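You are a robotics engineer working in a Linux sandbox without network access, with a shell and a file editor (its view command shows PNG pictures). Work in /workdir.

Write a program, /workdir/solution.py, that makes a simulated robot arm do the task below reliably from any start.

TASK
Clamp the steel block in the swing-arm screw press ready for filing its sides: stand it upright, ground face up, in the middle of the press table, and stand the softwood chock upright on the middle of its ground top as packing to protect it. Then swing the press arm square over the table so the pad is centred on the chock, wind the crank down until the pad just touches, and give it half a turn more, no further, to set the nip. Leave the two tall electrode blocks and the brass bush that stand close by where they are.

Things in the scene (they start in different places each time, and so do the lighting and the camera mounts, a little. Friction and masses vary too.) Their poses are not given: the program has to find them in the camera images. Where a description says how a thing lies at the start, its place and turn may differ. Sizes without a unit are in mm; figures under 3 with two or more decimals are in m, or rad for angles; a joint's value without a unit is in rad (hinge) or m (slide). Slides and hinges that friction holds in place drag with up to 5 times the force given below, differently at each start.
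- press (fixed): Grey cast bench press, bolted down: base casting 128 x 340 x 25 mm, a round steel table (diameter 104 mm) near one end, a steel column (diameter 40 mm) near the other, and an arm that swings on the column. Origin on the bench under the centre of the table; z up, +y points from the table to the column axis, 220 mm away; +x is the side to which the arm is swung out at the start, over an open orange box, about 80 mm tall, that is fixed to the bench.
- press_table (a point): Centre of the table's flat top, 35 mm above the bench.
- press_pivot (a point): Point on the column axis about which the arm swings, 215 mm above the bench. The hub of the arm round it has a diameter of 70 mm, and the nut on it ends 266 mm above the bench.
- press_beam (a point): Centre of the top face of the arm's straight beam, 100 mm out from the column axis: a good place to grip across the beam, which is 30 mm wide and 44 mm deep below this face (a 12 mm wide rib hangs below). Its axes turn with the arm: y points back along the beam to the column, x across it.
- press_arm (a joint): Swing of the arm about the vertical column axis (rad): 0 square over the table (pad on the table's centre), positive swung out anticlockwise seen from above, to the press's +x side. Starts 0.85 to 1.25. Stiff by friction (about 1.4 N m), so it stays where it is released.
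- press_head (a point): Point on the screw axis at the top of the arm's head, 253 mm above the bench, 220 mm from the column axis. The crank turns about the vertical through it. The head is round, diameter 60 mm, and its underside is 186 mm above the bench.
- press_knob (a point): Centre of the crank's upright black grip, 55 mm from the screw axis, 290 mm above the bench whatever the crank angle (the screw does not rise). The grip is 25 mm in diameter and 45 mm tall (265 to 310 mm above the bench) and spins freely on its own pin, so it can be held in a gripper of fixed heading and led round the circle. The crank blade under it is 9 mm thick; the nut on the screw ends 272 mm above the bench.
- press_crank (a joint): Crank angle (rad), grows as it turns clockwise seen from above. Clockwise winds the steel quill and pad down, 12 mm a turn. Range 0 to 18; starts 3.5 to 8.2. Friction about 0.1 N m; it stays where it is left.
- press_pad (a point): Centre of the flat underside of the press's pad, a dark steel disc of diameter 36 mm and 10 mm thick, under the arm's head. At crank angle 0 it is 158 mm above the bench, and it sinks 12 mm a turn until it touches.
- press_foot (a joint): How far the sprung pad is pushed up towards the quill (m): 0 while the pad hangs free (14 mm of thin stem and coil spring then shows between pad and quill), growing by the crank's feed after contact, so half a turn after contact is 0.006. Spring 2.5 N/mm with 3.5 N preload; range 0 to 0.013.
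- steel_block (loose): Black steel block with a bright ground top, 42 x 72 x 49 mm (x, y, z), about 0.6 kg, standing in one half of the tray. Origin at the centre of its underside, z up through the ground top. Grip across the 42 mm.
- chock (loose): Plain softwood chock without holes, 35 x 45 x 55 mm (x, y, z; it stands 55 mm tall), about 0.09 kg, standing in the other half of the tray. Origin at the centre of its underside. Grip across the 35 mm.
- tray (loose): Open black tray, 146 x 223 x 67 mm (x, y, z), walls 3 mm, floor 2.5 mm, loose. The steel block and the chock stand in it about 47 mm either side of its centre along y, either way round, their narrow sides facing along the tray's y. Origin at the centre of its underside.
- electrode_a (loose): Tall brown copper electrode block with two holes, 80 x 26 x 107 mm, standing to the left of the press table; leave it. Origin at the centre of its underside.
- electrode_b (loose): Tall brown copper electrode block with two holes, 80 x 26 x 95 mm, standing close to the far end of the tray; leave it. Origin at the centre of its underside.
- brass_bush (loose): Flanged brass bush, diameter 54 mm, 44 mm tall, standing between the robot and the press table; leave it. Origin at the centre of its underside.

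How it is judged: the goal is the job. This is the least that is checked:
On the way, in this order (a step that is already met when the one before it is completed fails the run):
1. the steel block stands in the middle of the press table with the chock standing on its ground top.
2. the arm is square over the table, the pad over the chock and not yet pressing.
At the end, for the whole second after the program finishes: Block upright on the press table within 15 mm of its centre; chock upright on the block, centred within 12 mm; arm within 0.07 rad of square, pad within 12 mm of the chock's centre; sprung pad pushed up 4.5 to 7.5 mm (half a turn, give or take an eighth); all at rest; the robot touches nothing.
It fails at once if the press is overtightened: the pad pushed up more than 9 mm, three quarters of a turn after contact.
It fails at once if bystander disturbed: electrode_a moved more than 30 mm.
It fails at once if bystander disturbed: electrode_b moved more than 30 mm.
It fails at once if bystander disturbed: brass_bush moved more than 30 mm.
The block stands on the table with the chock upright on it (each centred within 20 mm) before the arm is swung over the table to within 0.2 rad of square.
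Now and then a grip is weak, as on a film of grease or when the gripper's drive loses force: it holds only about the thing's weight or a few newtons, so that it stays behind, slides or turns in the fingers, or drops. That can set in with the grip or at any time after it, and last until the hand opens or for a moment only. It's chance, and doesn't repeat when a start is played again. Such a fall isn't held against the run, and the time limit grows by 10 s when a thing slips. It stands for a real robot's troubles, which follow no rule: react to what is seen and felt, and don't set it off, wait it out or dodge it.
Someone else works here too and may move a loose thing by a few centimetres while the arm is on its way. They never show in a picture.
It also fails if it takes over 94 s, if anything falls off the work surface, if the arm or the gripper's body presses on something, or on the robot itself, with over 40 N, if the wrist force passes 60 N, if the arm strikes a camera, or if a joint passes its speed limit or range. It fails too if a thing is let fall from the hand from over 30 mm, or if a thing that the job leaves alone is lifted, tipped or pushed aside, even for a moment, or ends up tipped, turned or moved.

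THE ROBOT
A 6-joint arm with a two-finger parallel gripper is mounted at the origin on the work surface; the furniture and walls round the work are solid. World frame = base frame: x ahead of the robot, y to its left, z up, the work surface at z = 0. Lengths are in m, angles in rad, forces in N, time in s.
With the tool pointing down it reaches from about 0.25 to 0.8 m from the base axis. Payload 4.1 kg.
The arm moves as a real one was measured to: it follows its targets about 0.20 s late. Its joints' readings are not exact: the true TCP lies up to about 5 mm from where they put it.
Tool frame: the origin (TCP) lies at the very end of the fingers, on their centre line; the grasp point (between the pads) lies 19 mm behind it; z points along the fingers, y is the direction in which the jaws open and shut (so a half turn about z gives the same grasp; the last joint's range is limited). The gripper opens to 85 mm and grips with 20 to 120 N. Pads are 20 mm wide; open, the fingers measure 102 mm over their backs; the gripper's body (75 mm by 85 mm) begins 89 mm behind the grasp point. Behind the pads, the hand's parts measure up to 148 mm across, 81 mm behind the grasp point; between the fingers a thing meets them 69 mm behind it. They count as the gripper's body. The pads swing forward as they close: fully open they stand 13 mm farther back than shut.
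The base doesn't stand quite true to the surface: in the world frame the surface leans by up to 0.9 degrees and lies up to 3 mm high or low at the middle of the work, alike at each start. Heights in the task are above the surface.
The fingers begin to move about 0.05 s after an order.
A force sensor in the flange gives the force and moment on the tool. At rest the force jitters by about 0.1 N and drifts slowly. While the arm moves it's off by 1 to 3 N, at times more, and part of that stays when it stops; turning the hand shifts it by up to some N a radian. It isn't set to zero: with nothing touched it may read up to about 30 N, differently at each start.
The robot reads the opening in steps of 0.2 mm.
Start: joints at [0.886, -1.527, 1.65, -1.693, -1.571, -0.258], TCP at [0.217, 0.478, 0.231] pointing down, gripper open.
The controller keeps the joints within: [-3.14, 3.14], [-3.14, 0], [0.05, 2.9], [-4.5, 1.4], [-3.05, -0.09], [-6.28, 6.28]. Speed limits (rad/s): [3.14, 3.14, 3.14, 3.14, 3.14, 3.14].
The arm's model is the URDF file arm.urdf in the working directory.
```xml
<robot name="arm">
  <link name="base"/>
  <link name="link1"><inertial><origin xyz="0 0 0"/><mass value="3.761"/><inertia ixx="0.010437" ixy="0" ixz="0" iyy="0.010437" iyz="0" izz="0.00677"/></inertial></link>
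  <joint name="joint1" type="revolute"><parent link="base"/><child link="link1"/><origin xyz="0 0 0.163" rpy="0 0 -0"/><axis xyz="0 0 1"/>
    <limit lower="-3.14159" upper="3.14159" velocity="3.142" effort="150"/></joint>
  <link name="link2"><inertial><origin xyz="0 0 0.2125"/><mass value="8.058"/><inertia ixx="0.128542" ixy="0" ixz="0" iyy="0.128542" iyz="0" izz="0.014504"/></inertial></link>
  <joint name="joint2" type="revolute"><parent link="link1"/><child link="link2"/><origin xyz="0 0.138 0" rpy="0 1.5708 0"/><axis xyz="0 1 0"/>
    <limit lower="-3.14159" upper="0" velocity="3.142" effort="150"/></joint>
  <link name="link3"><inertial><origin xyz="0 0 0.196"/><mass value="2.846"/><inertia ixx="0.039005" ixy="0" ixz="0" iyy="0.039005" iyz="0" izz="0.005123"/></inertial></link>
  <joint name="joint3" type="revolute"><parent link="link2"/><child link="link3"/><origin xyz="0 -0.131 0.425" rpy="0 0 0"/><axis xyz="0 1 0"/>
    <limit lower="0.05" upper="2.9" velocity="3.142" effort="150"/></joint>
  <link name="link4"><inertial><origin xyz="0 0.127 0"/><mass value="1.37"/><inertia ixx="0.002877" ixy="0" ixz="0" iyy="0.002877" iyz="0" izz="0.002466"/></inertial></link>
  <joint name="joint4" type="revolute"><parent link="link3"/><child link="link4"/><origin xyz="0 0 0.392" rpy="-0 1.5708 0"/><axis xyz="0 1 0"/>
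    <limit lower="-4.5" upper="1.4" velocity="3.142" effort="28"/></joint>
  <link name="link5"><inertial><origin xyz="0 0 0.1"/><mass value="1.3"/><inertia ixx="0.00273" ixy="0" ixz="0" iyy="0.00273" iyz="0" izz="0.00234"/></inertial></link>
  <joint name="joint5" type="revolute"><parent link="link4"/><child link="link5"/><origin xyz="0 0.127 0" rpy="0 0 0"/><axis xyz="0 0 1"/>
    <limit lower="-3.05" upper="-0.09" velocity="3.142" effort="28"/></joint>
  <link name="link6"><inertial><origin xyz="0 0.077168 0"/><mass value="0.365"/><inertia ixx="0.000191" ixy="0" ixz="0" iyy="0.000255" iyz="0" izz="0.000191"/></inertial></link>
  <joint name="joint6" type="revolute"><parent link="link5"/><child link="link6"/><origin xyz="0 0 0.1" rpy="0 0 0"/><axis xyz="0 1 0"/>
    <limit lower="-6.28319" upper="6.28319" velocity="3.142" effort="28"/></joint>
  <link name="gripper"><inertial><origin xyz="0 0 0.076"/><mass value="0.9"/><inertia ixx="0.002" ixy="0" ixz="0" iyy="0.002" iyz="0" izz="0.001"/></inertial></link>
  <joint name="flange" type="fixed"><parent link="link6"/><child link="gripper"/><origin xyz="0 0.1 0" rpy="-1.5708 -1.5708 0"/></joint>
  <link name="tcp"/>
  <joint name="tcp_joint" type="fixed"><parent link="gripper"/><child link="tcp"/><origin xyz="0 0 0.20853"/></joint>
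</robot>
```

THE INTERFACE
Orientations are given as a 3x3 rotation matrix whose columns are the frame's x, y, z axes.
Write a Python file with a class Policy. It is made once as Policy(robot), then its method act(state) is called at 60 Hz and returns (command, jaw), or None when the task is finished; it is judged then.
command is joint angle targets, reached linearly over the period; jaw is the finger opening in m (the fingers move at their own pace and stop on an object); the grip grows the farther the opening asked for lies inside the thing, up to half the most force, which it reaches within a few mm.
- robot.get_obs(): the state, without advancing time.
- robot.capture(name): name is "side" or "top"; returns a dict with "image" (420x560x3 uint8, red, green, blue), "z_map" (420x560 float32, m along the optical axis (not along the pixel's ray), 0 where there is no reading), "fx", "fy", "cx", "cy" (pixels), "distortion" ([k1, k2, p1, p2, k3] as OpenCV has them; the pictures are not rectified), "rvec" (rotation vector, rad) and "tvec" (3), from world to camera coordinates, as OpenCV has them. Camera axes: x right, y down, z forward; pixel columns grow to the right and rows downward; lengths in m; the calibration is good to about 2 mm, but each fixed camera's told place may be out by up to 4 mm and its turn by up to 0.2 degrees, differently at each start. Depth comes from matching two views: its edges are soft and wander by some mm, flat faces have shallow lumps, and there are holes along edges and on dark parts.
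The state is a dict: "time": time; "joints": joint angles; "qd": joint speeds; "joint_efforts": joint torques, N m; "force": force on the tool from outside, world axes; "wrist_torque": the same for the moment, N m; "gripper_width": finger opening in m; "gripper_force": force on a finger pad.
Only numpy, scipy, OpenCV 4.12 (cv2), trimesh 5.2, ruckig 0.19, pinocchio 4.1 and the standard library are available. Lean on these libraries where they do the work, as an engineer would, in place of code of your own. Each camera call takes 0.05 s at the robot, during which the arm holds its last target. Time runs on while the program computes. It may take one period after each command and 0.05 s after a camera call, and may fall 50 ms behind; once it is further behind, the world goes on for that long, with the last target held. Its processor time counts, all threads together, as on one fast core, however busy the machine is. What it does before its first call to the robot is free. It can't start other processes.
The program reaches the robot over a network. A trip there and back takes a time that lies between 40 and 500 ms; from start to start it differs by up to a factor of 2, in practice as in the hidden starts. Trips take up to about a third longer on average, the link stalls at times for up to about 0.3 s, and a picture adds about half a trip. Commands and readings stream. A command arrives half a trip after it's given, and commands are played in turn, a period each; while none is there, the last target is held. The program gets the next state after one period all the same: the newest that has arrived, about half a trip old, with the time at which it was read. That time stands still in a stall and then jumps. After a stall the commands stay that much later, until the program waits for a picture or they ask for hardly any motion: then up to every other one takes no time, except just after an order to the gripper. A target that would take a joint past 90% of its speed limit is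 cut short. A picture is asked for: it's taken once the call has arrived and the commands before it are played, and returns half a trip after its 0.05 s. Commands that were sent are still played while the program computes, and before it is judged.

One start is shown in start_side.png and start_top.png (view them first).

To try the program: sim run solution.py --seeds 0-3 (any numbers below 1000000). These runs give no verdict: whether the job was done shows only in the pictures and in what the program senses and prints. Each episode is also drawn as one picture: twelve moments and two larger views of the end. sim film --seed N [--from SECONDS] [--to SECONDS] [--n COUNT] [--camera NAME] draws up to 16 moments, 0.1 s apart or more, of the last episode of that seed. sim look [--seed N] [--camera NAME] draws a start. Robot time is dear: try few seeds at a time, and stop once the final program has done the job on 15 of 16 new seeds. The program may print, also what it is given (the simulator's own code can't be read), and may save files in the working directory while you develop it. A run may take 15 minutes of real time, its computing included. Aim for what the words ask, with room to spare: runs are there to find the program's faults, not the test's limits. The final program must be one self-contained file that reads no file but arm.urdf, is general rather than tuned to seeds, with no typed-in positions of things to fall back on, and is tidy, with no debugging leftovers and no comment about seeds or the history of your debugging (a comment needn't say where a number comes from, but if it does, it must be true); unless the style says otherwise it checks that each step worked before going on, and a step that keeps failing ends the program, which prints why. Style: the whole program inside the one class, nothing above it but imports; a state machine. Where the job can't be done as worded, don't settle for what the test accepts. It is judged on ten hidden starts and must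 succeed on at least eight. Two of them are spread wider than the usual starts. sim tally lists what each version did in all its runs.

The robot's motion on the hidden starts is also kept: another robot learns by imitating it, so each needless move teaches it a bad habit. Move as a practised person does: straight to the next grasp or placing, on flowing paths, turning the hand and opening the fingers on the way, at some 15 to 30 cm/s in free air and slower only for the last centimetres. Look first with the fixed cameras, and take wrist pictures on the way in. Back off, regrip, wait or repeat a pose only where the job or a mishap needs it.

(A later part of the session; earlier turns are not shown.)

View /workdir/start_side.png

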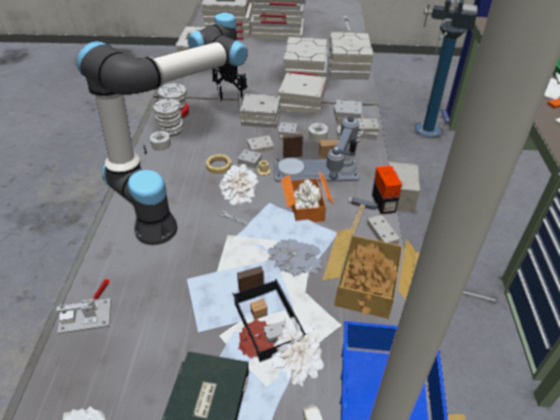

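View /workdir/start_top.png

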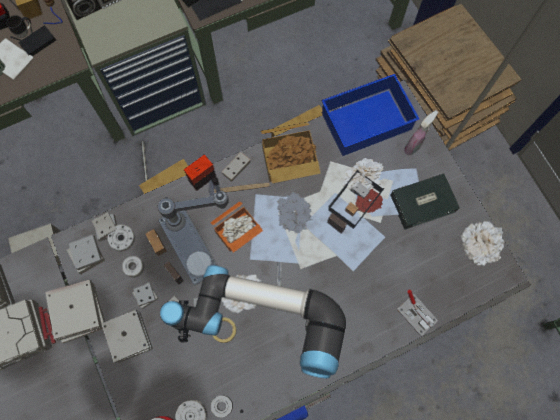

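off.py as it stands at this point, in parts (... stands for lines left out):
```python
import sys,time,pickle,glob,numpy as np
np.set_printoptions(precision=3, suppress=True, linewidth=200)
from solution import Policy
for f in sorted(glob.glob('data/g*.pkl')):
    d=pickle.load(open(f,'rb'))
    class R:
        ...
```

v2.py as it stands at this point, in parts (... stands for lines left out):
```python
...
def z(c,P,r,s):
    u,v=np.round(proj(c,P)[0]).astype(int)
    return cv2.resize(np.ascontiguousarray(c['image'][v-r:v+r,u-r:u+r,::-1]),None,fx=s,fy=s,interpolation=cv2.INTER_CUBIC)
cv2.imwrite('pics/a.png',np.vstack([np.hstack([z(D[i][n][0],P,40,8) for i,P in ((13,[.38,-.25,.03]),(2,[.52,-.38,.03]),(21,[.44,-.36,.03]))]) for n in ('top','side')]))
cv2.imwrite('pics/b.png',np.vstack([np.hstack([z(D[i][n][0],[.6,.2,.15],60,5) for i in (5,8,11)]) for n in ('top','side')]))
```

```bash
cd /workdir; cp solution.py v1_solution.py; cat > solution.py <<'E'
import collections
import itertools

import cv2
import numpy as np
import pinocchio as pin
import ruckig
from scipy.spatial import cKDTree
from scipy.spatial.transform import Rotation


class Policy:
    """Stacks the block and the chock in the screw press, swings the arm over and sets the nip.

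    A state machine: each state is a generator that yields once per control period and
    returns the name of the next state.

        survey -> (reach -> grasp -> carry -> set_down) for the block, then for the chock
               -> reach_arm -> swing -> reach_knob -> wind -> inspect -> end

    A thing that is lost on the way is looked for in `search`.

    Places are in the bench frame (z = 0 on the surface). A thing's pose is (x, y, z, yaw) of
    the centre of its underside. The hand's is (x, y, z, yaw, tilt), with yaw the direction of
    the jaws and tilt the turn about that direction.
    """

    DT = 1 / 60
    MAX_TRIES = 4

    # How the robot stands to the bench, and how it follows its targets, as measured.
    BENCH = pin.SE3(Rotation.from_rotvec([0.0048, -0.004, 0]).as_matrix(), np.array([0, 0, 0.001]))
    SERVO_LAG = 0.10
    STIFFNESS = 10e3

    SIZE = {"block": (0.042, 0.072, 0.049), "chock": (0.035, 0.045, 0.055)}
    # The thing's own axes along x, y and z of its pose. When it lies, its top faces +y.
    RESTS = {"upright": (0, 1, 2), "on its end": (0, 2, 1), "on its side": (1, 2, 0), "upside down": (0, 1, 2)}
    TRAY_FLOOR, BASE_TOP, TABLE_TOP = 0.0025, 0.025, 0.035
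    ARM, CRANK, PAD_HOME, PITCH = 0.220, 0.055, 0.158, 0.012
    CRANK_START = (3.5 + 8.2) / 2
    CRANK_TOUCH = (PAD_HOME - TABLE_TOP - SIZE["block"][2] - SIZE["chock"][2]) / PITCH * 2 * np.pi
    CRANK_NIP = CRANK_TOUCH + np.pi

    FAST, SLOW, FEEL, CREEP = 0.28, 0.07, 0.03, 0.009
    CRUISE_Z, ARM_Z, KNOB_Z, ABOVE_KNOB_Z = 0.155, 0.214, 0.282, 0.335
    FULL_OPENING, KNOB_OPENING = 0.085, 0.055
    YIELDING = 0.00018  # m/s per N with which the hand gives way to the press's joints

    # What a picture should show along an outline: an edge of some kind, or a face's shade.
    DARKER, DIFFERENT, BRIGHTER, WOODIER, LIGHT_FACE, DARK_FACE, WOOD_FACE = range(7)
    SEEN = 0.85  # the score from which an outline counts as found

    def __init__(self, robot):
        cv2.setNumThreads(1)
        self.robot = robot
        self.model = pin.buildModelFromUrdf("arm.urdf")
        self.data = self.model.createData()
        self.tcp = self.model.getFrameId("tcp")
        self.forces = collections.deque(maxlen=3)
        self.tries = collections.Counter()
        self.pose = {}
        self.rest = {"block": "upright", "chock": "upright"}
        self.thing = "block"
        self.hidden = set()
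        self.let_go_at = {}
        self.misses = []
        self.hand_error = np.zeros(2)  # where the cameras see the hand at the press, less where it was sent
        self.skew = {}
        self.q = None
        self.state = "survey"
        self.running = self.survey()

    def act(self, state):
        self.obs = state
        self.forces.append(state["force"])
        if self.q is None:
            self.q = np.array(state["joints"], float)
            self.jaw = self.FULL_OPENING
            self.hand = self.hand_at(self.q)
            self.q = self.solve(self.hand)
        while True:
            try:
                next(self.running)
                break
            except StopIteration as finished:
                self.state = finished.value
                if self.state == "end":
                    return None
                self.running = getattr(self, self.state)()
        before, self.q = self.q, self.solve(self.hand)
        return self.q + (self.q - before) * self.SERVO_LAG / self.DT, self.jaw

    def retry(self, state, why):
        """The state to go on with after a failed step, or the end if it keeps failing."""
        self.tries[why] += 1
        if self.tries[why] >= self.MAX_TRIES:
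            print(f"Giving up: {why}.")
            return "end"
        print(f"Trying again: {why}.")
        return state

    # ------------------------------------------------------------------ states

    def survey(self):
        self.before = self.look()
        yield
        if not self.find_press(self.before):
            return self.retry("survey", "the press is not seen")
        if not self.find_tray(self.before):
            return self.retry("survey", "the tray with the chock is not seen")
        return "reach"

    def reach(self):
        """Bring the open hand over the thing, and look whether all is still where it was."""
        grasp, opening, _ = self.plan_grasp()
        yield from self.travel(self.above(grasp), opening)
        yield from self.settle()
        views = self.look()
        self.track(views, "tray")
        for name in self.SIZE:
            if not self.track(views, name) and name in ("block", self.thing):
                self.thing = name
                return self.retry("search", f"the {name} is not where it was")
        self.before = views
        if self.thing != self.next_thing():
            self.thing = self.next_thing()
            return self.retry("reach", "the block is not in the middle of the table")
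        return "grasp"

    def grasp(self):
        grasp, opening, room = self.plan_grasp()
        if room < 0.001:
            return self.retry("search", f"there is no room to grip the {self.thing}")
        above, pose, size = self.above(grasp), self.pose[self.thing], self.dimensions(self.thing)
        if np.linalg.norm((above - self.hand)[:2]) > 0.015 or abs(above[3] - self.hand[3]) > 0.3:
            yield from self.glide([above], jaw=opening)
        self.jaw = opening
        tare, moment = self.force(), self.obs["wrist_torque"]
        entry = self.backed_off(grasp, 0.07)
        if (yield from self.glide([entry, grasp], slow=0.027, slow_speed=self.FEEL, blend=0.02,
                                  until=lambda: (self.force() - tare)[2] > 7)):
            jaws = self.unit(grasp[3])
            side = np.sign((self.obs["wrist_torque"] - moment)[:2] @ [jaws[1], -jaws[0]])
            if self.thing in self.hidden:
                pose[:2] += side * 0.015 * jaws
            yield from self.glide([above])
            return self.retry("reach", f"a finger lands on something by the {self.thing}")
        yield from self.settle(0.003)
        width = size[0] if abs(np.cos(grasp[3] - pose[3])) > 0.7 else size[1]
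        yield from self.grip(width - 0.008)
        if not -0.007 < self.obs["gripper_width"] - width < 0.003:
            yield from self.release(opening)
            yield from self.glide([above])
            return self.retry("search", f"the fingers do not close on the {self.thing}")
        self.held_width, self.opening = self.obs["gripper_width"], min(width + 0.022, self.FULL_OPENING)
        self.held_at = self.attitude(grasp).T @ (pose[:3] + [0, 0, size[2] / 2] - grasp[:3])
        self.held_at[1] = 0
        self.held_tilt = -grasp[4]
        self.held_turn = 0 if width == self.SIZE[self.thing][0] else np.pi / 2
        self.picked_from = pose.copy()
        return "carry"

    def carry(self):
        seat = self.seat()
        if self.held_tilt:
            yaw = self.nearest(seat[3] + np.pi * (self.held_tilt < 0), self.hand[3], 2 * np.pi)
        else:
            yaw = self.nearest(seat[3], self.natural_yaw(seat))
        above = self.holding(seat[:3] + [0, 0, 0.028], yaw)
        if not (yield from self.travel(above, self.jaw, until=self.slipped)):
            yield from self.settle()
        if self.slipped():
            return self.retry("search", f"the {self.thing} has slipped from the fingers")
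        return "set_down"

    def set_down(self):
        """See how the thing sits in the fingers, then lower it on to its seat until it is felt to touch."""
        views = self.look("side")
        seat, stacking = self.seat(), self.thing == "block" or self.in_place("block")
        if self.thing == "chock" and stacking:
            self.track(views, "block", surely_moved=True)
            if not self.in_place("block"):
                return self.retry("carry", "the block is not in the middle of the table")
        sag = self.see_in_hand(views) if stacking else 0.0
        goal = self.holding(seat[:3], self.hand[3])
        creep_from = min(goal[2] + 0.003 + max(sag, 0.001), self.hand[2])
        tare = self.force()

        def touches():
            return (self.force() - tare)[2] > (8 if self.thing == "block" else 4) or self.slipped()

        path = [self.at_height(goal, (creep_from + self.hand[2]) / 2), self.at_height(goal, goal[2] - 0.010)]
        touched = yield from self.glide(path, self.SLOW, creep_from - goal[2] + 0.010, self.CREEP, 0.006, until=touches)
        print("touch", touched, (self.measured()[2] - goal[2]) * 1e3)
        self.pose[self.thing] = np.array([*seat[:3], self.hand[3] + self.held_turn])
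        self.rest[self.thing] = "upright"
        self.hidden.discard(self.thing)
        if stacking:
            self.let_go_at[self.thing] = self.hand[:2].copy()
        if not touched:
            print(f"The {self.thing} was not felt to touch; the next look will show how it stands.")
        yield from self.release(self.opening)
        self.thing = self.next_thing()
        return "reach" if self.thing else "reach_arm"

    def search(self):
        """Find a lost thing, and draw the arm out of the cameras' way if that is needed."""
        yield from self.release(self.FULL_OPENING if self.hand[2] > 0.1 else self.opening)
        if self.hand[2] < 0.125:
            yield from self.glide([self.at_height(self.hand, 0.125)])
        yield from self.settle()
        if self.track(self.look(), self.thing, stayed_only=True):
            return "reach"
        aside = self.bearing(self.hand) + (0.75 if self.hand[1] < 0.1 else -0.9)
        yaw = self.hand[3] + aside - self.bearing(self.hand)
        yield from self.travel(np.array([*(0.36 * self.unit(aside)), 0.24, yaw, 0]), self.jaw)
        yield from self.settle()
        views = self.look()
        if not self.find_fallen(views, self.thing):
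            return self.retry("search", f"the {self.thing} is not to be seen")
        if self.rest[self.thing] == "upside down":
            print("Giving up: the block has fallen on its ground face.")
            return "end"
        self.before = views
        self.thing = self.next_thing()
        return "reach" if self.thing else "reach_arm"

    def reach_arm(self):
        radius, twist, _, opening = self.plan_arm_grip()
        above = self.at_height(self.on_arm(self.swung, radius, twist), self.ABOVE_KNOB_Z)
        yield from self.glide([self.at_height(self.hand, self.ABOVE_KNOB_Z), above], blend=0.07, jaw=opening)
        yield from self.settle()
        views = self.look()
        self.track_press(views)
        if self.swung > 0.6:
            self.thing = "chock"
            if not self.track(views, "chock"):
                return self.retry("search", "the chock is not on the block")
            self.track(views, "block", surely_moved=True)
            self.thing = self.next_thing()
            if self.thing:
                return self.retry("reach", "the stack is not in the middle of the table")
        return "swing"

    def swing(self):
        """Lead the arm round the column, giving way along it and in height."""
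        radius, twist, width, opening = self.plan_arm_grip()
        print("arm grip", radius, twist, width)
        if not (yield from self.descend(self.on_arm(self.swung, radius, twist))):
            return self.retry("reach_arm", "a finger lands on the press")
        tare = self.force()
        yield from self.grip(width - 0.003)
        held = self.obs["gripper_width"]
        start, turn = self.swung, self.square() - self.swung
        give, drag = np.zeros(2), 0.0
        angles = start + np.sign(turn) * np.array(self.profile(abs(turn) * radius, 0.13, 0.012, 0.04, 0.25)) / radius
        for angle in angles:
            if abs(self.obs["gripper_width"] - held) > 0.006 or np.linalg.norm(self.force() - tare) > 56:
                break
            outward = self.unit(self.bearing(self.measured()[:2] - self.column))
            push = self.force() - tare
            give += np.array([push[:2] @ outward, push[2]]) * self.YIELDING * self.DT
            drag += (push[:2] @ [-outward[1], outward[0]] - drag) * self.DT / 0.6
            self.hand = self.on_arm(angle - drag / self.STIFFNESS / radius, radius + give[0], twist)
            self.hand[2] += give[1]
            self.swung = angle
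            yield
        yield from self.settle()
        print("swing give", give * 1e3, drag, drag * radius)
        yield from self.release(opening)
        return "reach_knob"

    def reach_knob(self):
        yield from self.over_knob()
        self.track_press(self.look())
        self.crank_goal = self.CRANK_NIP
        if abs(self.swung - self.square()) > 0.03:
            return self.retry("reach_arm", "the arm is not square over the table")
        return "wind"

    def wind(self):
        """Lead the knob round the screw, giving way along the crank."""
        if not (yield from self.descend(np.array([*self.knob_at(self.crank), self.KNOB_Z, self.hand[3], 0]))):
            return self.retry("reach_knob", "a finger lands on the crank")
        tare = self.force()
        yield from self.grip(0.020)
        start, turn = self.crank, self.crank_goal - self.crank
        give = np.zeros(2)
        for s in self.profile(abs(turn) * self.CRANK, 0.13, self.CRANK, 0.08, 0.3):
            push = (self.force() - tare)[:2]
            if not 0.0203 < self.obs["gripper_width"] < 0.030 or np.linalg.norm(push) > 45:
                break
            outward = self.unit(self.bearing(self.measured()[:2] + self.hand_error - give - self.head()))
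            give += outward * (push @ outward) * self.YIELDING * self.DT
            self.crank = start + np.sign(turn) * s / self.CRANK
            self.hand[:2] = self.knob_at(self.crank) + give
            yield
        yield from self.settle()
        print("wind give", give * 1e3)
        yield from self.release(self.KNOB_OPENING)
        return "inspect"

    def inspect(self):
        yield from self.glide([self.at_height(self.hand, self.ABOVE_KNOB_Z + 0.015)])
        yield from self.settle()
        views = self.look()
        self.track_press(views)
        if abs(self.swung - self.square()) > 0.045:
            if self.crank < self.CRANK_TOUCH - 0.5:
                return self.retry("reach_arm", "the arm is not square over the table")
            self.crank_goal = self.CRANK_TOUCH - 1.2
            yield from self.over_knob()
            return self.retry("wind", "the arm has strayed while the crank was turned")
        if abs(self.crank - self.CRANK_NIP) > 0.35:
            self.crank_goal = self.CRANK_NIP
            yield from self.over_knob()
            return self.retry("wind", "the crank is not half a turn past touching")
        if self.track(views, "chock", surely_moved=True) and self.in_place("chock"):
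            print(f"Clamped: arm {self.swung:+.3f} rad from square, "
                  f"crank {(self.crank - self.CRANK_TOUCH) / (2 * np.pi):.2f} turn past touching.")
        else:
            print("Giving up: the press is wound down, but the chock is not seen under the pad.")
        return "end"

    # ------------------------------------------------------------------ geometry of the job

    @staticmethod
    def unit(angle):
        return np.array([np.cos(angle), np.sin(angle)])

    @staticmethod
    def bearing(point):
        return np.arctan2(point[1], point[0])

    @staticmethod
    def nearest(angle, to, period=np.pi):
        return angle + period * np.round((to - angle) / period)

    @staticmethod
    def at_height(pose, z):
        return np.array([*pose[:2], z, *pose[3:]])

    def placed(self, points, pose):
        c, s = self.unit(pose[3])
        return points @ np.array([[c, s, 0], [-s, c, 0], [0, 0, 1]]) + pose[:3]

    def outside(self, points, pose, size):
        """How far the points lie outside a rectangle, seen from above; negative within it."""
        local = abs(self.placed(points - pose[:3], [0, 0, 0, -pose[3]])[..., :2]) - np.array(size[:2]) / 2
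        return np.linalg.norm(np.maximum(local, 0), axis=-1) + np.minimum(local.max(axis=-1), 0)

    def dimensions(self, name, rest=None):
        return np.array(self.SIZE[name])[list(self.RESTS[rest or self.rest[name]])]

    def press_base(self):
        return np.array([*(self.table + 0.1 * self.unit(self.press_yaw + np.pi / 2)), 0, self.press_yaw]), (0.128, 0.340)

    def support(self, name, place):
        """The height of what a thing at this place stands on."""
        point = np.array([*place[:2], 0])
        if name == "chock" and self.outside(point, self.pose["block"], self.dimensions("block")) < 0:
            return self.pose["block"][2] + self.dimensions("block")[2]
        if np.linalg.norm(point[:2] - self.table) < 0.052:
            return self.TABLE_TOP
        if self.outside(point, *self.press_base()) < 0:
            return self.BASE_TOP
        return self.TRAY_FLOOR if self.outside(point, self.pose["tray"], (0.138, 0.212)) < 0 else 0.0

    def in_place(self, name):
        pose, block = self.pose[name], self.pose["block"]
        level = self.TABLE_TOP + (name == "chock") * self.SIZE["block"][2]
        off = max(np.linalg.norm(pose[:2] - self.table), np.linalg.norm(pose[:2] - block[:2]))
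        return self.rest[name] == "upright" and abs(pose[2] - level) < 0.001 and off < (0.011 if name == "block" else 0.009)

    def next_thing(self):
        if not self.in_place("block"):
            return "chock" if self.pose["chock"][2] > self.TABLE_TOP + 0.01 else "block"
        return None if self.in_place("chock") else "chock"

    def seat(self):
        """Where the held thing goes. The chock waits in the tray while the block is not in place."""
        if self.thing == "block":
            return np.array([*self.table, self.TABLE_TOP, self.press_yaw])
        if not self.in_place("block"):
            return self.pose["tray"] + [0, 0, self.TRAY_FLOOR, np.pi / 2]
        middle = (self.table + self.pose["block"][:2]) / 2
        return np.array([*middle, self.TABLE_TOP + self.SIZE["block"][2], self.press_yaw])

    def holding(self, place, yaw):
        """The hand's pose that stands the held thing upright at the place."""
        hand = np.array([*(place[:2] - self.hand_error), place[2] + self.SIZE[self.thing][2] / 2, yaw, self.held_tilt])
        hand[:3] -= self.attitude(hand) @ self.held_at
        return hand

    def natural_yaw(self, place):
        """The heading the hand comes to at a place if the wrist does not turn on the way."""
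        return self.hand[3] + self.bearing(place) - self.bearing(self.hand)

    def backed_off(self, hand, distance):
        return hand - [*(self.attitude(hand)[:, 2] * distance), 0, 0]

    def above(self, grasp):
        return self.backed_off(grasp, 0.10 / np.cos(grasp[4]))

    def plan_grasp(self):
        """The grasp with the most room: the hand's pose, its opening, and that room.

        A lying thing is taken with the hand tilted towards its top, so that the opposite
        tilt stands it up.
        """
        name, pose, size = self.thing, self.pose[self.thing], self.dimensions(self.thing)
        natural = self.natural_yaw(pose)
        if self.rest[name] == "upright":
            ways = [(self.nearest(pose[3] + k * np.pi / 2, natural), 0.0, size[k], 0.004 * k) for k in (0, 1)]
            depth = size[2] - 0.030
        else:
            yaw = self.nearest(pose[3], natural)
            lean = -np.pi / 4 * np.cos(yaw - pose[3])
            ways = [(yaw, lean, size[0], 0.0)] + [(yaw, -lean, size[0], 0.001)] * (name == "chock")
            depth = max(size[2] / 2 - 0.008, 0.013)
        room_at, options = self.room_near(name), []
        for (yaw, tilt, width, cost), margin, across, along in itertools.product(
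                ways, (0.012, 0.009, 0.006), (0, -0.003, 0.003), (0, -0.009, 0.009)):
            opening = min(width + 2 * margin, self.FULL_OPENING)
            hand = np.array([*pose[:2], pose[2] + depth, yaw, tilt])
            hand[:2] += across * self.unit(yaw) + (along + 0.01 * np.sin(tilt)) * self.unit(yaw + np.pi / 2)
            room = min(room_at(self.hand_points(hand, opening)), (opening - width) / 2 - abs(across))
            options.append((room - cost - 0.3 * abs(along) - 0.1 * abs(across), hand, opening, room))
            if room > 0.0115:
                break
        return max(options, key=lambda option: option[0])[1:]

    def hand_points(self, hand, opening):
        """Points on the outside of the fingers, their linkage and the gripper's body."""
        half = opening / 2
        levels = [(0.010, half, 0.005), (0.010, half + 0.009, 0.005), (0.010, half + 0.009, 0.025),
                  (0.010, half + 0.011, 0.045), (0.010, half + 0.013, 0.065), (0.018, half + 0.031, 0.085),
                  (0.018, half + 0.031, 0.125), (0.038, 0.043, 0.108), (0.038, 0.043, 0.16)]
        points = np.array([[a * x, b * y, -z] for x, y, z in levels for a in (-1, 0, 1) for b in (-1, 1)])
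        return points @ self.attitude(hand).T + hand[:3]

    def room_near(self, name):
        """A function that gives the least distance from some points to what stands near the thing."""
        other = "chock" if name == "block" else "block"
        size, place = self.dimensions(other), self.pose[name]
        solids = [(self.pose["electrode"], (0.080, 0.026), 0.095), (*self.press_base(), self.BASE_TOP),
                  (np.r_[self.head(), 0, 0], (0.06, 0.06), 0.27), (self.pose[other], size, self.pose[other][2] + size[2])]
        in_tray = self.outside(place[:3], self.pose["tray"], (0.138, 0.212)) < 0

        def room(points):
            gaps = [(self.outside(points, pose, extent), top) for pose, extent, top in solids]
            wall = self.outside(points, self.pose["tray"], (0.138, 0.212))
            gaps.append(((-wall if in_tray else wall) - 0.002, 0.067))
            least = min(np.maximum(gap, points[:, 2] - top).min() for gap, top in gaps)
            return least if in_tray else min(least, self.clutter.query(points)[0].min() - 0.003)

        return room

    def square(self):
        """The arm's angle that puts the pad over the chock and the middle of the table."""
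        return (self.pose["chock"][:2] - self.table) @ self.unit(self.press_yaw) / self.ARM / 2

    def head(self):
        return self.column + self.ARM * self.unit(self.press_yaw + self.swung - np.pi / 2)

    def knob_at(self, crank):
        """Where the hand goes to hold the knob. At crank angle 0 the crank points along the arm's x."""
        return self.head() + self.CRANK * self.unit(self.press_yaw + self.swung - crank) - self.hand_error

    def plan_arm_grip(self):
        """Radius, twist of the jaws, width and opening for a grip far out on the arm, clear of the knob.

        The beam is held as near to the head as the knob allows; if the knob hangs over the
        beam, the head is held, with the jaws turned away from the knob.
        """
        across, inward = self.unit(-self.crank)
        if inward < np.sin(0.6):
            return min(0.168, self.ARM - self.CRANK * inward - 0.044), 0.0, 0.030, 0.058
        return self.ARM, -np.sign(across) * max(0.0, 1.08 - np.arcsin(inward)), 0.060, self.FULL_OPENING

    def on_arm(self, angle, radius, twist):
        across = self.press_yaw + angle
        place = self.column + radius * self.unit(across - np.pi / 2) - self.hand_error
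        return np.array([*place, self.ARM_Z, self.nearest(across + twist, self.hand[3]), 0])

    # ------------------------------------------------------------------ motion

    def attitude(self, hand):
        c, s = self.unit(hand[3])
        return np.array([[-s, c, 0], [c, s, 0], [0, 0, -1]]) @ pin.exp3(np.array([0, -hand[4], 0]))

    def hand_at(self, q):
        pin.framesForwardKinematics(self.model, self.data, q)
        tool = self.data.oMf[self.tcp]
        return np.array([*self.BENCH.actInv(tool.translation), self.bearing(tool.rotation[:, 1]), 0])

    def measured(self):
        return self.hand_at(np.asarray(self.obs["joints"], float))[:3]

    def force(self):
        return np.mean(self.forces, axis=0)

    def slipped(self):
        return self.obs["gripper_width"] < self.held_width - 0.003

    def solve(self, hand):
        goal, q = pin.SE3(self.attitude(hand), self.BENCH.act(hand[:3].copy())), self.q
        for _ in range(2):
            pin.framesForwardKinematics(self.model, self.data, q)
            error = pin.log6(self.data.oMf[self.tcp].actInv(goal)).vector
            jacobian = pin.computeFrameJacobian(self.model, self.data, q, self.tcp)
            step = jacobian.T @ np.linalg.solve(jacobian @ jacobian.T + 1e-5 * np.eye(6), error)
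            q = q + step * min(1, 0.02 / max(abs(step).max(), 1e-9))
        return q

    def profile(self, length, speed, slow=0.0, slow_speed=SLOW, acceleration=0.8):
        """Distances along a path, one per period, with the last `slow` metres taken slowly."""
        slow = min(slow, length)
        legs = [(length - slow, speed, slow_speed), (length, slow_speed, 0)] if slow else [(length, speed, 0)]
        plan, trajectory = ruckig.InputParameter(1), ruckig.Trajectory(1)
        plan.current_position = plan.current_velocity = plan.current_acceleration = [0]
        plan.max_acceleration, plan.max_jerk = [acceleration], [6 * acceleration]
        t, distances = self.DT, []
        for end, top_speed, end_speed in legs:
            if end - plan.current_position[0] < 1e-5:
                continue
            end_speed = min(end_speed, np.sqrt(acceleration * end) / 3, np.sqrt(acceleration * slow) / 3)
            plan.target_position, plan.target_velocity, plan.max_velocity = [end], [end_speed], [top_speed]
            ruckig.Ruckig(1).calculate(plan, trajectory)
            while t < trajectory.duration:
                distances.append(trajectory.at_time(t)[0][0])
                t += self.DT
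            t -= trajectory.duration
            plan.current_position, plan.current_velocity = [end], [end_speed]
        return distances + [length]

    def glide(self, waypoints, speed=FAST, slow=0.0, slow_speed=SLOW, blend=0.05, jaw=None, until=None):
        """Move through the waypoints with rounded corners. True if `until` cut the move short."""
        metric = np.array([1, 1, 1, 0.18, 0.18])
        corners = [self.hand.copy()]
        for point in waypoints:
            if np.linalg.norm((point - corners[-1]) * metric) > 1e-4:
                corners.append(point)
        path, u = [corners[0]], np.linspace(0, 1, 81)[:, None]
        for a, b, c in zip(corners, corners[1:], corners[2:]):
            enter, leave = (b + (p - b) * min(0.5, blend / np.linalg.norm((p - b) * metric)) for p in (a, c))
            path.extend((1 - u) ** 2 * enter + 2 * u * (1 - u) * b + u ** 2 * leave)
        path = np.array(path + [corners[-1]])
        along = np.r_[0, np.cumsum(np.linalg.norm(np.diff(path, axis=0) * metric, axis=1))]

        def move_to(distance):
            self.hand = np.array([np.interp(distance, along, column) for column in path.T])

        s = step = 0.0
        for target in self.profile(along[-1], speed, slow, slow_speed):
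            if until and until():
                for step in np.arange(step, 0, -2.0 * self.DT ** 2)[1:]:
                    s += step
                    move_to(s)
                    yield
                return True
            s, step = target, target - s
            move_to(s)
            if jaw is not None and s > along[-1] / 2:
                self.jaw = jaw
            yield
        return False

    def travel(self, goal, jaw, until=None):
        """Up, across (round the head of the press if it is in the way) and down to the goal."""
        start = self.at_height(self.hand, max(self.hand[2], self.CRUISE_Z))
        end = self.at_height(goal, max(goal[2], self.CRUISE_Z))
        line, head = (end - start)[:2], self.head()
        if np.linalg.norm(line) < 0.05 and until is None and self.hand[2] > 0.1:
            return (yield from self.glide([goal], jaw=jaw))
        if self.hand[2] > 0.3:
            end[2] = self.hand[2]
        elif np.linalg.norm(start[:2] - self.table) < 0.06:
            start[2] = max(start[2], self.hand[2] + 0.075)
        path = [start, end, goal]
        share = (head - start[:2]) @ line / max(line @ line, 1e-9)
        if 0.05 < share < 0.95 and self.hand[2] < 0.3:
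            via = start + share * (end - start)
            inward = self.unit(self.bearing(line) + np.pi / 2)
            inward *= -np.sign(inward @ head)
            if (via[:2] - head) @ inward < 0.18:
                via[:2] = head + 0.19 * inward
                path.insert(1, via)
        return (yield from self.glide(path, jaw=jaw, until=until))

    def over_knob(self):
        above = np.array([*self.knob_at(self.crank), self.ABOVE_KNOB_Z, self.nearest(self.press_yaw, self.hand[3]), 0])
        up = self.at_height(self.hand, max(self.hand[2], self.ABOVE_KNOB_Z + 0.007))
        yield from self.glide([up, above], blend=0.025)
        self.jaw = self.KNOB_OPENING
        yield from self.settle()

    def descend(self, goal):
        """Lower the open fingers round a part of the press. False if they land on something."""
        tare = self.force()
        blocked = yield from self.glide([self.at_height(goal, self.hand[2] - 0.015), goal], slow=0.02, blend=0.01,
                                        until=lambda: (self.force() - tare)[2] > 8)
        if not blocked:
            yield from self.settle(0.002)
        return not blocked

    def settle(self, within=0.0015):
        """Wait for the arm to catch up with its target, or to come to rest against a load."""
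        for tick in range(60):
            lagging = np.linalg.norm(self.measured() - self.hand[:3]) > within
            if not lagging or (tick > 12 and abs(self.obs["qd"]).max() < 0.01):
                return
            yield

    def grip(self, jaw):
        """Close until the fingers have stopped on something, or have shut as far as asked."""
        self.jaw, widths = jaw, collections.deque(maxlen=4)
        for _ in range(90):
            yield
            widths.append(self.obs["gripper_width"])
            stopped = len(widths) == widths.maxlen and np.ptp(widths) < 0.0005
            if stopped and (self.obs["gripper_force"] > 10 or widths[-1] < jaw + 0.0005):
                return

    def release(self, jaw):
        self.jaw, held = jaw, self.obs["gripper_width"]
        for _ in range(60):
            yield
            if self.obs["gripper_width"] > min(held + 0.007, jaw - 0.002):
                return

    # ------------------------------------------------------------------ pictures and outlines

    def look(self, *names):
        return {name: self.prepare(name, self.robot.capture(name)) for name in names or ("top", "side")}

    def prepare(self, name, shot):
        """A picture as Lab colour plus likeness to wood, with its camera and the part the robot leaves free."""
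        lab = cv2.GaussianBlur(cv2.cvtColor(shot["image"].astype(np.float32) / 255, cv2.COLOR_RGB2Lab), (0, 0), 0.5)
        chroma, hue = cv2.cartToPolar(lab[..., 1].copy(), lab[..., 2].copy(), angleInDegrees=True)
        colour = np.dstack([lab, chroma * np.exp(-((hue - 68) / 22) ** 2)])
        camera = pin.SE3(cv2.Rodrigues(np.array(shot["rvec"], float))[0], np.array(shot["tvec"], float)) * self.BENCH
        view = {"name": name, "colour": colour, "depth": shot["z_map"], "grey": float(np.median(lab[::4, ::4, 0])),
                "fine": cv2.resize(colour, None, fx=2, fy=2, interpolation=cv2.INTER_CUBIC),
                "R": camera.rotation.copy(), "t": camera.translation.copy(),
                "K": np.array([[shot["fx"], 0, shot["cx"]], [0, shot["fy"], shot["cy"]], [0, 0, 1]]),
                "distortion": np.array(shot["distortion"], float)}
        free = np.ones(view["fine"].shape[:2], np.uint8)
        for ends, radius in self.robot_limbs():
            a, b = np.round(self.project(view, ends) * 2 + 0.5).astype(int).tolist()
            distance = (ends @ view["R"][2] + view["t"][2]).min()
            cv2.line(free, a, b, 0, round(4 * radius * shot["fx"] / distance) + 4)
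        view["free"] = free.astype(np.float32)
        return view

    def robot_limbs(self):
        """The robot as capsules: (both ends, radius)."""
        pin.framesForwardKinematics(self.model, self.data, self.q)
        joint, tool = self.data.oMi, self.data.oMf[self.tcp]
        half = self.obs["gripper_width"] / 2
        limbs = [(joint[2], (0, 0, 0), (0, 0, 0.425), 0.075), (joint[3], (0, -0.02, 0), (0, 0.131, 0), 0.065),
                 (joint[3], (0, 0, 0), (0, 0, 0.392), 0.045), (joint[4], (0, -0.02, 0), (0, 0.127, 0), 0.048),
                 (joint[5], (0, 0, -0.03), (0, 0, 0.1), 0.048), (joint[6], (0, -0.04, 0), (0, 0.16, 0), 0.048)]
        for side in (-1, 1):
            limbs += [(tool, (0, side * (half + 0.005), -0.01), (0, side * (half + 0.005), -0.09), 0.010),
                      (tool, (0, side * (half + 0.015), -0.10), (0, side * 0.045, -0.15), 0.018)]
        limbs.append((tool, (0, 0, -0.125), (0, 0, -0.15), 0.03))
        return [(np.array([self.BENCH.actInv(frame.act(np.array(end, float))) for end in (a, b)]), radius)
                for frame, a, b, radius in limbs]

    def aligned(self, views, place):
        """The views, shifted so that both cameras agree on things near the place."""
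        site = min(self.skew, key=lambda site: np.linalg.norm(np.subtract(site, place[:2])))
        return [{**view, "t": view["t"] + view["R"][:, :2] @ self.skew[site][name]} for name, view in views.items()]

    @staticmethod
    def project(view, points):
        points = np.reshape(points, (-1, 3)) @ view["R"].T + view["t"]
        return cv2.projectPoints(points, np.zeros(3), np.zeros(3), view["K"], view["distortion"])[0][:, 0]

    @staticmethod
    def cloud(view, where=True):
        rows, columns = np.nonzero((view["depth"] > 0) & where)
        pixels = np.column_stack([columns, rows]).astype(np.float32)
        rays = cv2.undistortPoints(pixels[:, None], view["K"], view["distortion"])[:, 0]
        return (np.column_stack([rays, np.ones(len(rays))]) * view["depth"][rows, columns, None] - view["t"]) @ view["R"]

    @staticmethod
    def box(sx, sy, heights, y=0.0):
        return np.array([[a * sx / 2, y + b * sy / 2, z] for a in (-1, 1) for b in (-1, 1) for z in heights])

    @staticmethod
    def cylinder(diameter, heights, y=0.0, sides=16):
        angles = np.arange(sides) * 2 * np.pi / sides
        return np.array([[diameter / 2 * np.cos(a), y + diameter / 2 * np.sin(a), z] for a in angles for z in heights])

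    def shape(self, name, rest=None, foot=0.0):
        """Something as convex parts: (corners, what its outline should show, weight).

        The lowest `foot` metres are left out, where paper may lie round it.
        """
        if name == "tray":
            return [(np.vstack([self.box(0.142, 0.216, [0.067]), self.box(0.138, 0.212, [0.012])]), self.DARKER, 1)]
        if name == "electrode":
            return [(self.box(0.080, 0.026, [0.095]), self.DIFFERENT, 0.5),
                    (self.box(0.080, 0.026, [0.010, 0.095]), self.DARKER, 1)]
        if name == "table":
            return [(self.cylinder(0.104, [self.TABLE_TOP], sides=24), self.BRIGHTER, 1)]
        if name == "knob":
            return [(self.cylinder(0.024, [0.254, 0.307]), self.DARKER, 1)]
        if name == "arm":
            return [(self.cylinder(0.027, [0.249, 0.261]), self.DARKER, 2),
                    (self.cylinder(0.070, [0.173, 0.243]), self.DIFFERENT, 0.5),
                    (self.box(0.027, 0.150, [0.233], -0.112), self.BRIGHTER, 1),
                    (self.cylinder(0.060, [0.186, 0.246], -self.ARM), self.DIFFERENT, 0.5),
                    (self.cylinder(0.032, [0.256], -self.ARM), self.DARKER, 1)]
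        rest = rest or self.rest[name]
        sx, sy, sz = self.dimensions(name, rest)
        top, body, face = self.box(sx, sy, [sz]), self.box(sx, sy, [foot, sz]), self.box(sx - 0.012, sy - 0.012, [sz])
        if name == "chock":
            return [(top, self.DIFFERENT, 0.5), (top, self.WOODIER, 0.5), (body, self.WOODIER, 1),
                    (body, self.DIFFERENT, 0.3), (face, self.WOOD_FACE, 1)]
        parts = [(top, self.DIFFERENT, 0.5), (body, self.DIFFERENT, 0.5), (body, self.DARKER, 0.3)]
        if rest == "upright":
            holes = [(self.cylinder(0.008, [sz], y, 8), self.DARKER, 3) for y in (-0.018, 0.018)]
            return parts + holes + [(self.box(sx, sy, [0.036, sz]), self.DIFFERENT, 0.3), (face, self.LIGHT_FACE, 1)]
        if rest == "upside down":
            return parts + [(face, self.DARK_FACE, 1)]
        return parts + [(self.box(sx - 0.012, 0.018, [sz], -0.009), self.DARK_FACE, 1),
                        (self.box(sx - 0.012, 0.002, [sz], 0.019), self.LIGHT_FACE, 1)]

    def outline(self, view, parts, pose):
        """Samples round each part's outline in the picture: (u, v, outward normal, kind, weight)."""
        pixels = self.project(view, self.placed(np.vstack([part[0] for part in parts]), pose))
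        sides, first = [], 0
        for corners, kind, weight in parts:
            hull = cv2.convexHull(pixels[first:first + len(corners)].astype(np.float32))[:, 0]
            sides.append(np.column_stack([hull, np.roll(hull, -1, 0) - hull, np.tile([kind, weight], (len(hull), 1))]))
            first += len(corners)
        sides = np.vstack(sides)
        length = np.hypot(sides[:, 2], sides[:, 3]) + 1e-9
        count = np.ceil(length / 1.5).astype(int)
        share = (np.arange(count.sum()) - np.repeat(np.cumsum(count) - count, count) + 0.5) / np.repeat(count, count)
        u, v, du, dv, kind, weight, length, count = np.repeat(np.column_stack([sides, length, count]), count, 0).T
        return np.column_stack([u + du * share, v + dv * share, dv / length, -du / length, kind, weight * length / count])

    def match(self, views, parts, pose, moves=np.zeros((1, 3))):
        """How well the pictures bear out the parts at the pose, for each small move of them."""
        total, visible = 0, 0
        middle = self.placed(parts[0][0].mean(0), pose)
        for view in views:
            outline = self.outline(view, parts, pose).astype(np.float32)
            pixels = self.project(view, np.vstack([middle, middle + moves])).astype(np.float32)
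            places = (outline[None, :, :2] + (pixels[1:] - pixels[0])[:, None]) * 2 + 0.5
            inner, outer = (cv2.remap(view["fine"], places + side * outline[:, 2:4], None, cv2.INTER_LINEAR,
                                      borderMode=cv2.BORDER_REPLICATE) for side in (-1.6, 1.6))
            step, kind = inner - outer, outline[:, 4]
            evidence = {self.DARKER: lambda i: -step[:, i, 0],
                        self.BRIGHTER: lambda i: step[:, i, 0],
                        self.WOODIER: lambda i: step[:, i, 3],
                        self.DIFFERENT: lambda i: np.sqrt(sum(step[:, i, c] ** 2 for c in range(3))),
                        self.LIGHT_FACE: lambda i: np.minimum(inner[:, i, 0] - view["grey"], 0),
                        self.DARK_FACE: lambda i: np.minimum(view["grey"] - inner[:, i, 0], 0),
                        self.WOOD_FACE: lambda i: np.minimum(inner[:, i, 3] - 18, 0)}
            contrast = np.empty(places.shape[:2], np.float32)
            for shown in np.unique(kind):
                contrast[:, kind == shown] = evidence[shown](kind == shown)
            free = cv2.remap(view["free"], places, None, cv2.INTER_LINEAR)
            weight = outline[:, 5] / outline[kind < self.LIGHT_FACE, 5].sum()
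            total = total + (np.arcsinh(contrast / 5) * free) @ weight
            visible = visible + free @ (weight * (kind < self.LIGHT_FACE))
        return total / np.maximum(visible, 0.7)

    def fit(self, views, parts, pose, reach, turn, turn_step=0.1, unlike=()):
        """The best pose within reach (m; one figure, or along x and y of the pose) and turn (rad), and its score.

        What also shows in the earlier views `unlike` counts for less.
        """
        pose = np.array(pose, float)
        for step, angle_step in ((0.003, turn_step), (0.001, turn_step / 3), (0.0003, turn_step / 9)):
            nx, ny = np.round(np.broadcast_to(reach, 2) / step).astype(int)
            moves = self.placed(np.mgrid[-nx:nx + 1, -ny:ny + 1, :1].reshape(3, -1).T * step, [0, 0, 0, pose[3]])
            turns = np.arange(-round(turn / angle_step), round(turn / angle_step) + 1) * angle_step
            scores = np.array([self.match(views, parts, pose + [0, 0, 0, a], moves) for a in turns])
            if unlike:
                scores -= [np.maximum(self.match(unlike, parts, pose + [0, 0, 0, a], moves), 0) / 2 for a in turns]
            i, j = np.unravel_index(scores.argmax(), scores.shape)
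            pose += [*moves[j], turns[i]]
            reach, turn, unlike = step * 0.8, min(turn, angle_step * 0.6), ()
        return pose, float(scores.max())

    # ------------------------------------------------------------------ finding things

    @staticmethod
    def bench_grid():
        """The bench in front of the robot, in 5 mm cells."""
        return np.meshgrid(np.arange(0.1, 0.95, 0.005), np.arange(-0.75, 0.75, 0.005))

    def on_bench_grid(self, view, picture, height):
        x, y = self.bench_grid()
        pixels = self.project(view, np.stack([x, y, np.full_like(x, height)], axis=-1))
        return cv2.remap(picture, pixels.reshape(*x.shape, 2).astype(np.float32), None, cv2.INTER_LINEAR)

    def best_stencil(self, evidence, stencil):
        """The pose on the bench grid at which the stencil, a function of x and y, fits best."""
        grid_x, grid_y = self.bench_grid()
        x, y = np.meshgrid(*[np.arange(-36, 37) * 0.005] * 2)
        found = []
        for yaw in np.arange(0, np.pi, 0.07):
            c, s = self.unit(yaw)
            kernel = stencil(x * c + y * s, y * c - x * s).astype(np.float32)
            _, peak, _, (i, j) = cv2.minMaxLoc(cv2.filter2D(evidence, -1, kernel, borderType=cv2.BORDER_CONSTANT))
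            found.append((peak / kernel[kernel > 0].sum(), grid_x[j, i], grid_y[j, i], 0, yaw))
        return np.array(max(found)[1:])

    def find_press(self, views):
        """Find the press's arm roughly by its height, then the arm, the table and the knob by their outlines."""
        grid_x, grid_y = self.bench_grid()
        raised = np.zeros(grid_x.shape, np.float32)
        for view in views.values():
            points = self.cloud(view)
            x, y, _ = points[abs(points[:, 2] - 0.24) < 0.05].T
            span = [(grid.min() - 0.0025, grid.max() + 0.0025) for grid in (grid_y, grid_x)]
            raised += np.histogram2d(y, x, grid_x.shape, span)[0] > 0

        def dumbbell(x, y):
            y = abs(y) - self.ARM / 2
            distance = np.minimum(np.hypot(x, y) - 0.03, np.maximum(abs(x) - 0.015, y))
            return np.select([distance < 0, distance < 0.03], [1, -0.5])

        middle, arm, table = self.best_stencil(raised, dumbbell), self.shape("arm"), self.shape("table")
        options = []
        for yaw in (middle[3], middle[3] + np.pi):
            column = [*(middle[:2] + self.ARM / 2 * self.unit(yaw + np.pi / 2)), 0, yaw]
            column, arm_score = self.fit([views["top"]], arm, column, 0.03, 0.16, 0.04)
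            square = column[3] - np.arange(0.5, 1.6, 0.01)
            ring = column[:3] + self.ARM * np.column_stack([*self.unit(square - np.pi / 2), 0 * square])
            scores = self.match(views.values(), table, np.r_[ring[55], 0], ring - ring[55])
            options.append((arm_score + scores.max(), column, np.r_[ring[scores.argmax()], 0]))
        _, column, centre = max(options, key=lambda option: option[0])

        centres, columns, scores = {}, {}, []
        for name, view in views.items():
            centres[name], table_score = self.fit([view], table, centre, 0.024, 0)
            columns[name], arm_score = self.fit([view], arm, column, 0.024, 0.02, 0.02)
            scores += [table_score, arm_score]
        centre, column = (np.mean(list(poses.values()), axis=0) for poses in (centres, columns))
        self.table, self.column = centre[:2], column[:2]
        self.skew = {tuple(self.table): {name: (centres[name] - centre + columns[name] - column)[:2] / 2 for name in views}}
        self.press_yaw = self.bearing(self.column - self.table) - np.pi / 2
        self.swung = self.nearest(column[3] - self.press_yaw, 0, 2 * np.pi)
        self.crank = self.find_crank(self.aligned(views, self.table), self.CRANK_START)
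        print("press", self.table, np.array([self.press_yaw, self.swung, self.crank]), np.round(scores, 2), np.linalg.norm(self.column - self.table))

        # The orange box and the brass bush, for grasps outside the tray.
        colour = views["side"]["colour"]
        points = self.cloud(views["side"], np.hypot(colour[..., 1], colour[..., 2]) > 25)
        self.clutter = cKDTree(points[(points[:, 2] > 0.015) & (np.linalg.norm(points[:, :2] - self.table, axis=1) < 0.3)])
        return min(scores) > 0.5 and abs(np.linalg.norm(self.column - self.table) - self.ARM) < 0.006

    def find_crank(self, views, expected):
        """The crank angle, within half a turn of the expected one."""
        cranks = expected + np.arange(-np.pi, np.pi, 0.01)
        ring = self.CRANK * np.column_stack([*self.unit(self.press_yaw + self.swung - cranks), 0 * cranks])
        scores = self.match(views, self.shape("knob"), np.r_[self.head(), 0, 0], ring)
        return cranks[scores.argmax()] if scores.max() > self.SEEN else expected

    def track_press(self, views):
        views, arm = self.aligned(views, self.table), self.shape("arm")
        before = self.swung, self.crank
        for turns in (np.arange(-0.48, 0.5, 0.02), np.arange(-0.016, 0.017, 0.002)):
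            scores = [self.match(views, arm, np.r_[self.column, 0, self.press_yaw + self.swung + a])[0] for a in turns]
            self.swung += turns[np.argmax(scores)]
        self.crank = self.find_crank(views, self.crank)
        print("track press", np.array([self.swung, self.swung - before[0], max(scores), self.crank - before[1]]))

    def find_tray(self, views):
        """Find the tray by its thin black walls, then what stands in it and by it."""
        dark = 0
        for view in views.values():
            light, a, b, _ = cv2.split(view["colour"])
            around = cv2.morphologyEx(light, cv2.MORPH_CLOSE, np.ones((15, 15)))
            black = np.clip((around - light) / (around + 10) / 0.6, 0, 1) * np.clip(1.5 - np.hypot(a, b) / 20, 0, 1)
            dark = dark + self.on_bench_grid(view, black * view["free"][::2, ::2], 0.055)
        rough = self.best_stencil(dark, lambda x, y: np.exp(-(np.maximum(abs(x) - 0.070, abs(y) - 0.108) / 0.005) ** 2))
        fits = {name: self.fit([view], self.shape("tray"), rough, 0.018, 0.09, 0.03) for name, view in views.items()}
        tray = self.pose["tray"] = np.mean([pose for pose, _ in fits.values()], axis=0)
        self.skew[tuple(tray[:2])] = {name: (pose - tray)[:2] for name, (pose, _) in fits.items()}
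        views = self.aligned(views, tray)

        def along_tray(distance, z, turn):
            return tray + [*(distance * self.unit(tray[3] + np.pi / 2)), z, turn]

        halves = [along_tray(distance, self.TRAY_FLOOR, np.pi / 2) for distance in (0.047, -0.047)]
        found = {name: [self.fit(views, self.shape(name, foot=0.008), half, (0.012, 0.021), 0.3) for half in halves]
                 for name in self.SIZE}
        chock_half = max((0, 1), key=lambda half: found["chock"][half][1] + found["block"][1 - half][1])
        for name, half in (("chock", chock_half), ("block", 1 - chock_half)):
            self.pose[name], score = found[name][half]
            if score < self.SEEN:
                self.pose[name] = halves[half]
                self.hidden.add(name)
        ends = [self.fit(views, self.shape("electrode"), along_tray(distance, 0, 0), (0.045, 0.018), 0.3)
                for distance in (0.14, -0.14)]
        self.pose["electrode"] = max(ends, key=lambda end: end[1])[0]
        rel = lambda p: np.round(np.r_[self.placed(p[:3] - tray[:3], [0, 0, 0, -tray[3]])[:2] * 1e3, (p[3] - tray[3]) * 57.3], 1)
        print("tray", np.round(tray, 3), np.round([f[1] for f in fits.values()] + [found[n][h][1] for n in ("chock", "block") for h in (chock_half, 1 - chock_half)], 2), rel(self.pose["chock"]), rel(self.pose["block"]), self.hidden)
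        return min(score for _, score in fits.values()) > self.SEEN and len(self.hidden) < 2

    def track(self, views, name, surely_moved=False, stayed_only=False):
        """Bring a thing's pose up to date. False if it is gone from where it was and is not near by."""
        pose = self.pose[name]
        now, before = self.aligned(views, pose), self.aligned({key: self.before[key] for key in views}, pose)
        shape = self.shape(name, foot=0.008 * (pose[2] < 0.01))
        if name in self.let_go_at and not surely_moved:
            seen, score = self.fit(now, shape, pose, 0.024, 0.3)
            print("placed", name, (seen[:2] - self.table) * 1e3, score, "vs hand", (seen[:2] - self.let_go_at[name]) * 1e3)
            let_go_at, across = self.let_go_at.pop(name), self.unit(self.press_yaw)
            if score < self.SEEN:
                return False
            self.pose[name] = seen
            if abs((seen[:2] - let_go_at) @ across) < 0.012:
                self.misses.append((seen[:2] - let_go_at) @ across)
                self.hand_error += across * (np.mean(self.misses) - self.hand_error @ across)
            return True
        shared = [{**old, "free": old["free"] * new["free"]} for old, new in zip(before, now)]
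        here = self.fit(now, shape, pose, 0.003, 0)[1]
        was = self.fit(shared, shape, pose, 0.003, 0)[1]
        print("track", name, round(here, 2), round(was, 2))
        if name not in self.hidden and here > 0.75 * was - 0.1 and (here > 0.5 or not stayed_only):
            return True
        moved, score = self.fit(now, shape, pose, 0.054, 0.5, unlike=before)
        new = score - self.match(before, shape, moved)[0]
        print("  moved?", (moved - pose) * 1e3, score, new)
        if score > max(self.SEEN, here + 0.25) and new > 0.25:
            self.pose[name] = moved
            self.hidden.discard(name)
            return True
        return (name in self.hidden or surely_moved) and not stayed_only

    def see_in_hand(self, views):
        """Measure how the held thing sits between the fingers. Returns how far it may hang lower than thought."""
        view = self.aligned(views, self.table)[0]
        attitude, half = self.attitude(self.hand), np.array([0, 0, self.SIZE[self.thing][2] / 2])
        expected = np.r_[self.hand[:3] + attitude @ self.held_at - half + [*self.hand_error, 0], self.hand[3]]

        def turned(tilt):
            turn = Rotation.from_euler("zx", [self.held_turn, tilt])
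            return [(turn.apply(corners - half) + half, *rest) for corners, *rest in self.shape(self.thing, "upright")]

        seen, score = self.fit([view], turned(0), expected, (0.033, 0.024), 0)
        fits = [(*self.fit([view], turned(tilt), seen, 0.015, 0), tilt) for tilt in (-0.6, -0.4, -0.2, 0.2, 0.4, 0.6)]
        print("in hand", (seen - expected) * 1e3, score, np.array([f[1] for f in fits]))
        seen, score, tilt = max([(seen, score + 0.1, 0.0)] + fits, key=lambda fit: fit[1])
        if score < 0.7:
            return 0.02
        off = (seen - expected)[:2]
        across, along = self.unit(self.hand[3]), self.unit(self.hand[3] + np.pi / 2)
        # A thing that hangs low looks the same as one that is nearer to the camera.
        sight = expected[:3] + view["R"].T @ view["t"]
        sag = (off @ across) * sight[2] / (sight[:2] @ across)
        if abs(off @ across) < 0.008 and not self.misses:
            self.hand_error += 0.7 * across * (off @ across)
        self.held_at += attitude.T @ np.r_[along * (off @ along), 0]
        self.held_tilt -= tilt
        return sag + 0.01 * abs(tilt)

    def find_fallen(self, views, name):
        """Find a thing that has fallen, and how it rests, where the pictures have changed."""
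        change = 0
        for key, view in views.items():
            old = self.before[key]
            free = (view["free"] * old["free"])[::2, ::2]
            difference = np.linalg.norm(view["colour"][..., :3] - old["colour"][..., :3], axis=-1)
            change = change + self.on_bench_grid(view, np.clip(difference - 6, 0, 20) * free, 0.035)
        change = cv2.GaussianBlur(change, (0, 0), 3)
        grid_x, grid_y = self.bench_grid()
        places, options = [self.pose[name][:2]], []
        for _ in range(3):
            cell = np.unravel_index(change.argmax(), change.shape)
            places.append(np.array([grid_x[cell], grid_y[cell]]))
            change[np.hypot(grid_x - places[-1][0], grid_y - places[-1][1]) < 0.05] = 0
        for place, rest in itertools.product(places, self.RESTS):
            if name == "chock" and rest == "upside down":
                continue
            pose = np.r_[place, self.support(name, place), 0]
            shape = self.shape(name, rest, foot=0.006 * (pose[2] < 0.01))
            turn = np.pi if name == "block" and self.RESTS[rest][2] != 2 else np.pi / 2
            pose, score = self.fit(self.aligned(views, place), shape, pose, 0.024, turn, 0.2)
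            options.append((score, pose, rest))
            print("  fallen?", pose, rest, round(score, 2))
        score, pose, rest = max(options, key=lambda option: option[0])
        if score > self.SEEN:
            self.pose[name], self.rest[name] = pose, rest
            self.hidden.discard(name)
            self.let_go_at.pop(name, None)
        return score > self.SEEN
E
cat > off.py <<'E'
import sys,time,pickle,glob,numpy as np,cv2
np.set_printoptions(precision=3, suppress=True, linewidth=200)
from solution import Policy
for f in sorted(glob.glob('data/g*.pkl')):
    d=pickle.load(open(f,'rb'))
    class R:
        def capture(s,n): return d[n][0]
    p=Policy(R()); t=time.process_time(); p.act(d['state']); p.act(d['state']); r=[]
    for n in p.SIZE:
        p.thing=n; g=p.plan_grasp(); r+=[g[1]*1e3,g[2]*1e3,np.linalg.norm(g[0][:2]-p.pose[n][:2])*1e3]
    print('   ',p.state,round(time.process_time()-t,2),np.array(r))
E
export OMP_NUM_THREADS=1 OPENBLAS_NUM_THREADS=1; python3 off.py
cat > t8.py <<'E'
from lg import *
from solution import Policy
log,sh=load(-1); p=Policy(None); T=[]
for t,st,n,c,h in sh[2:]:
    o=[l for l in log if l[1]['time']<=t][-1][1]; p.obs=o; p.q=o['joints']; v=p.prepare(n,c)
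    im=cv2.resize(c['image'][...,::-1],None,fx=2,fy=2); cs,_=cv2.findContours((v['free']<.5).astype(np.uint8),cv2.RETR_LIST,1); cv2.drawContours(im,cs,-1,(0,255,0),1)
    T.append(im[200:800,250:850] if n=='top' else im[:600,150:750])
cv2.imwrite('pics/a.png',np.vstack([np.hstack(T[i:i+3]) for i in (0,3)]))
E
python3 t8.py
```

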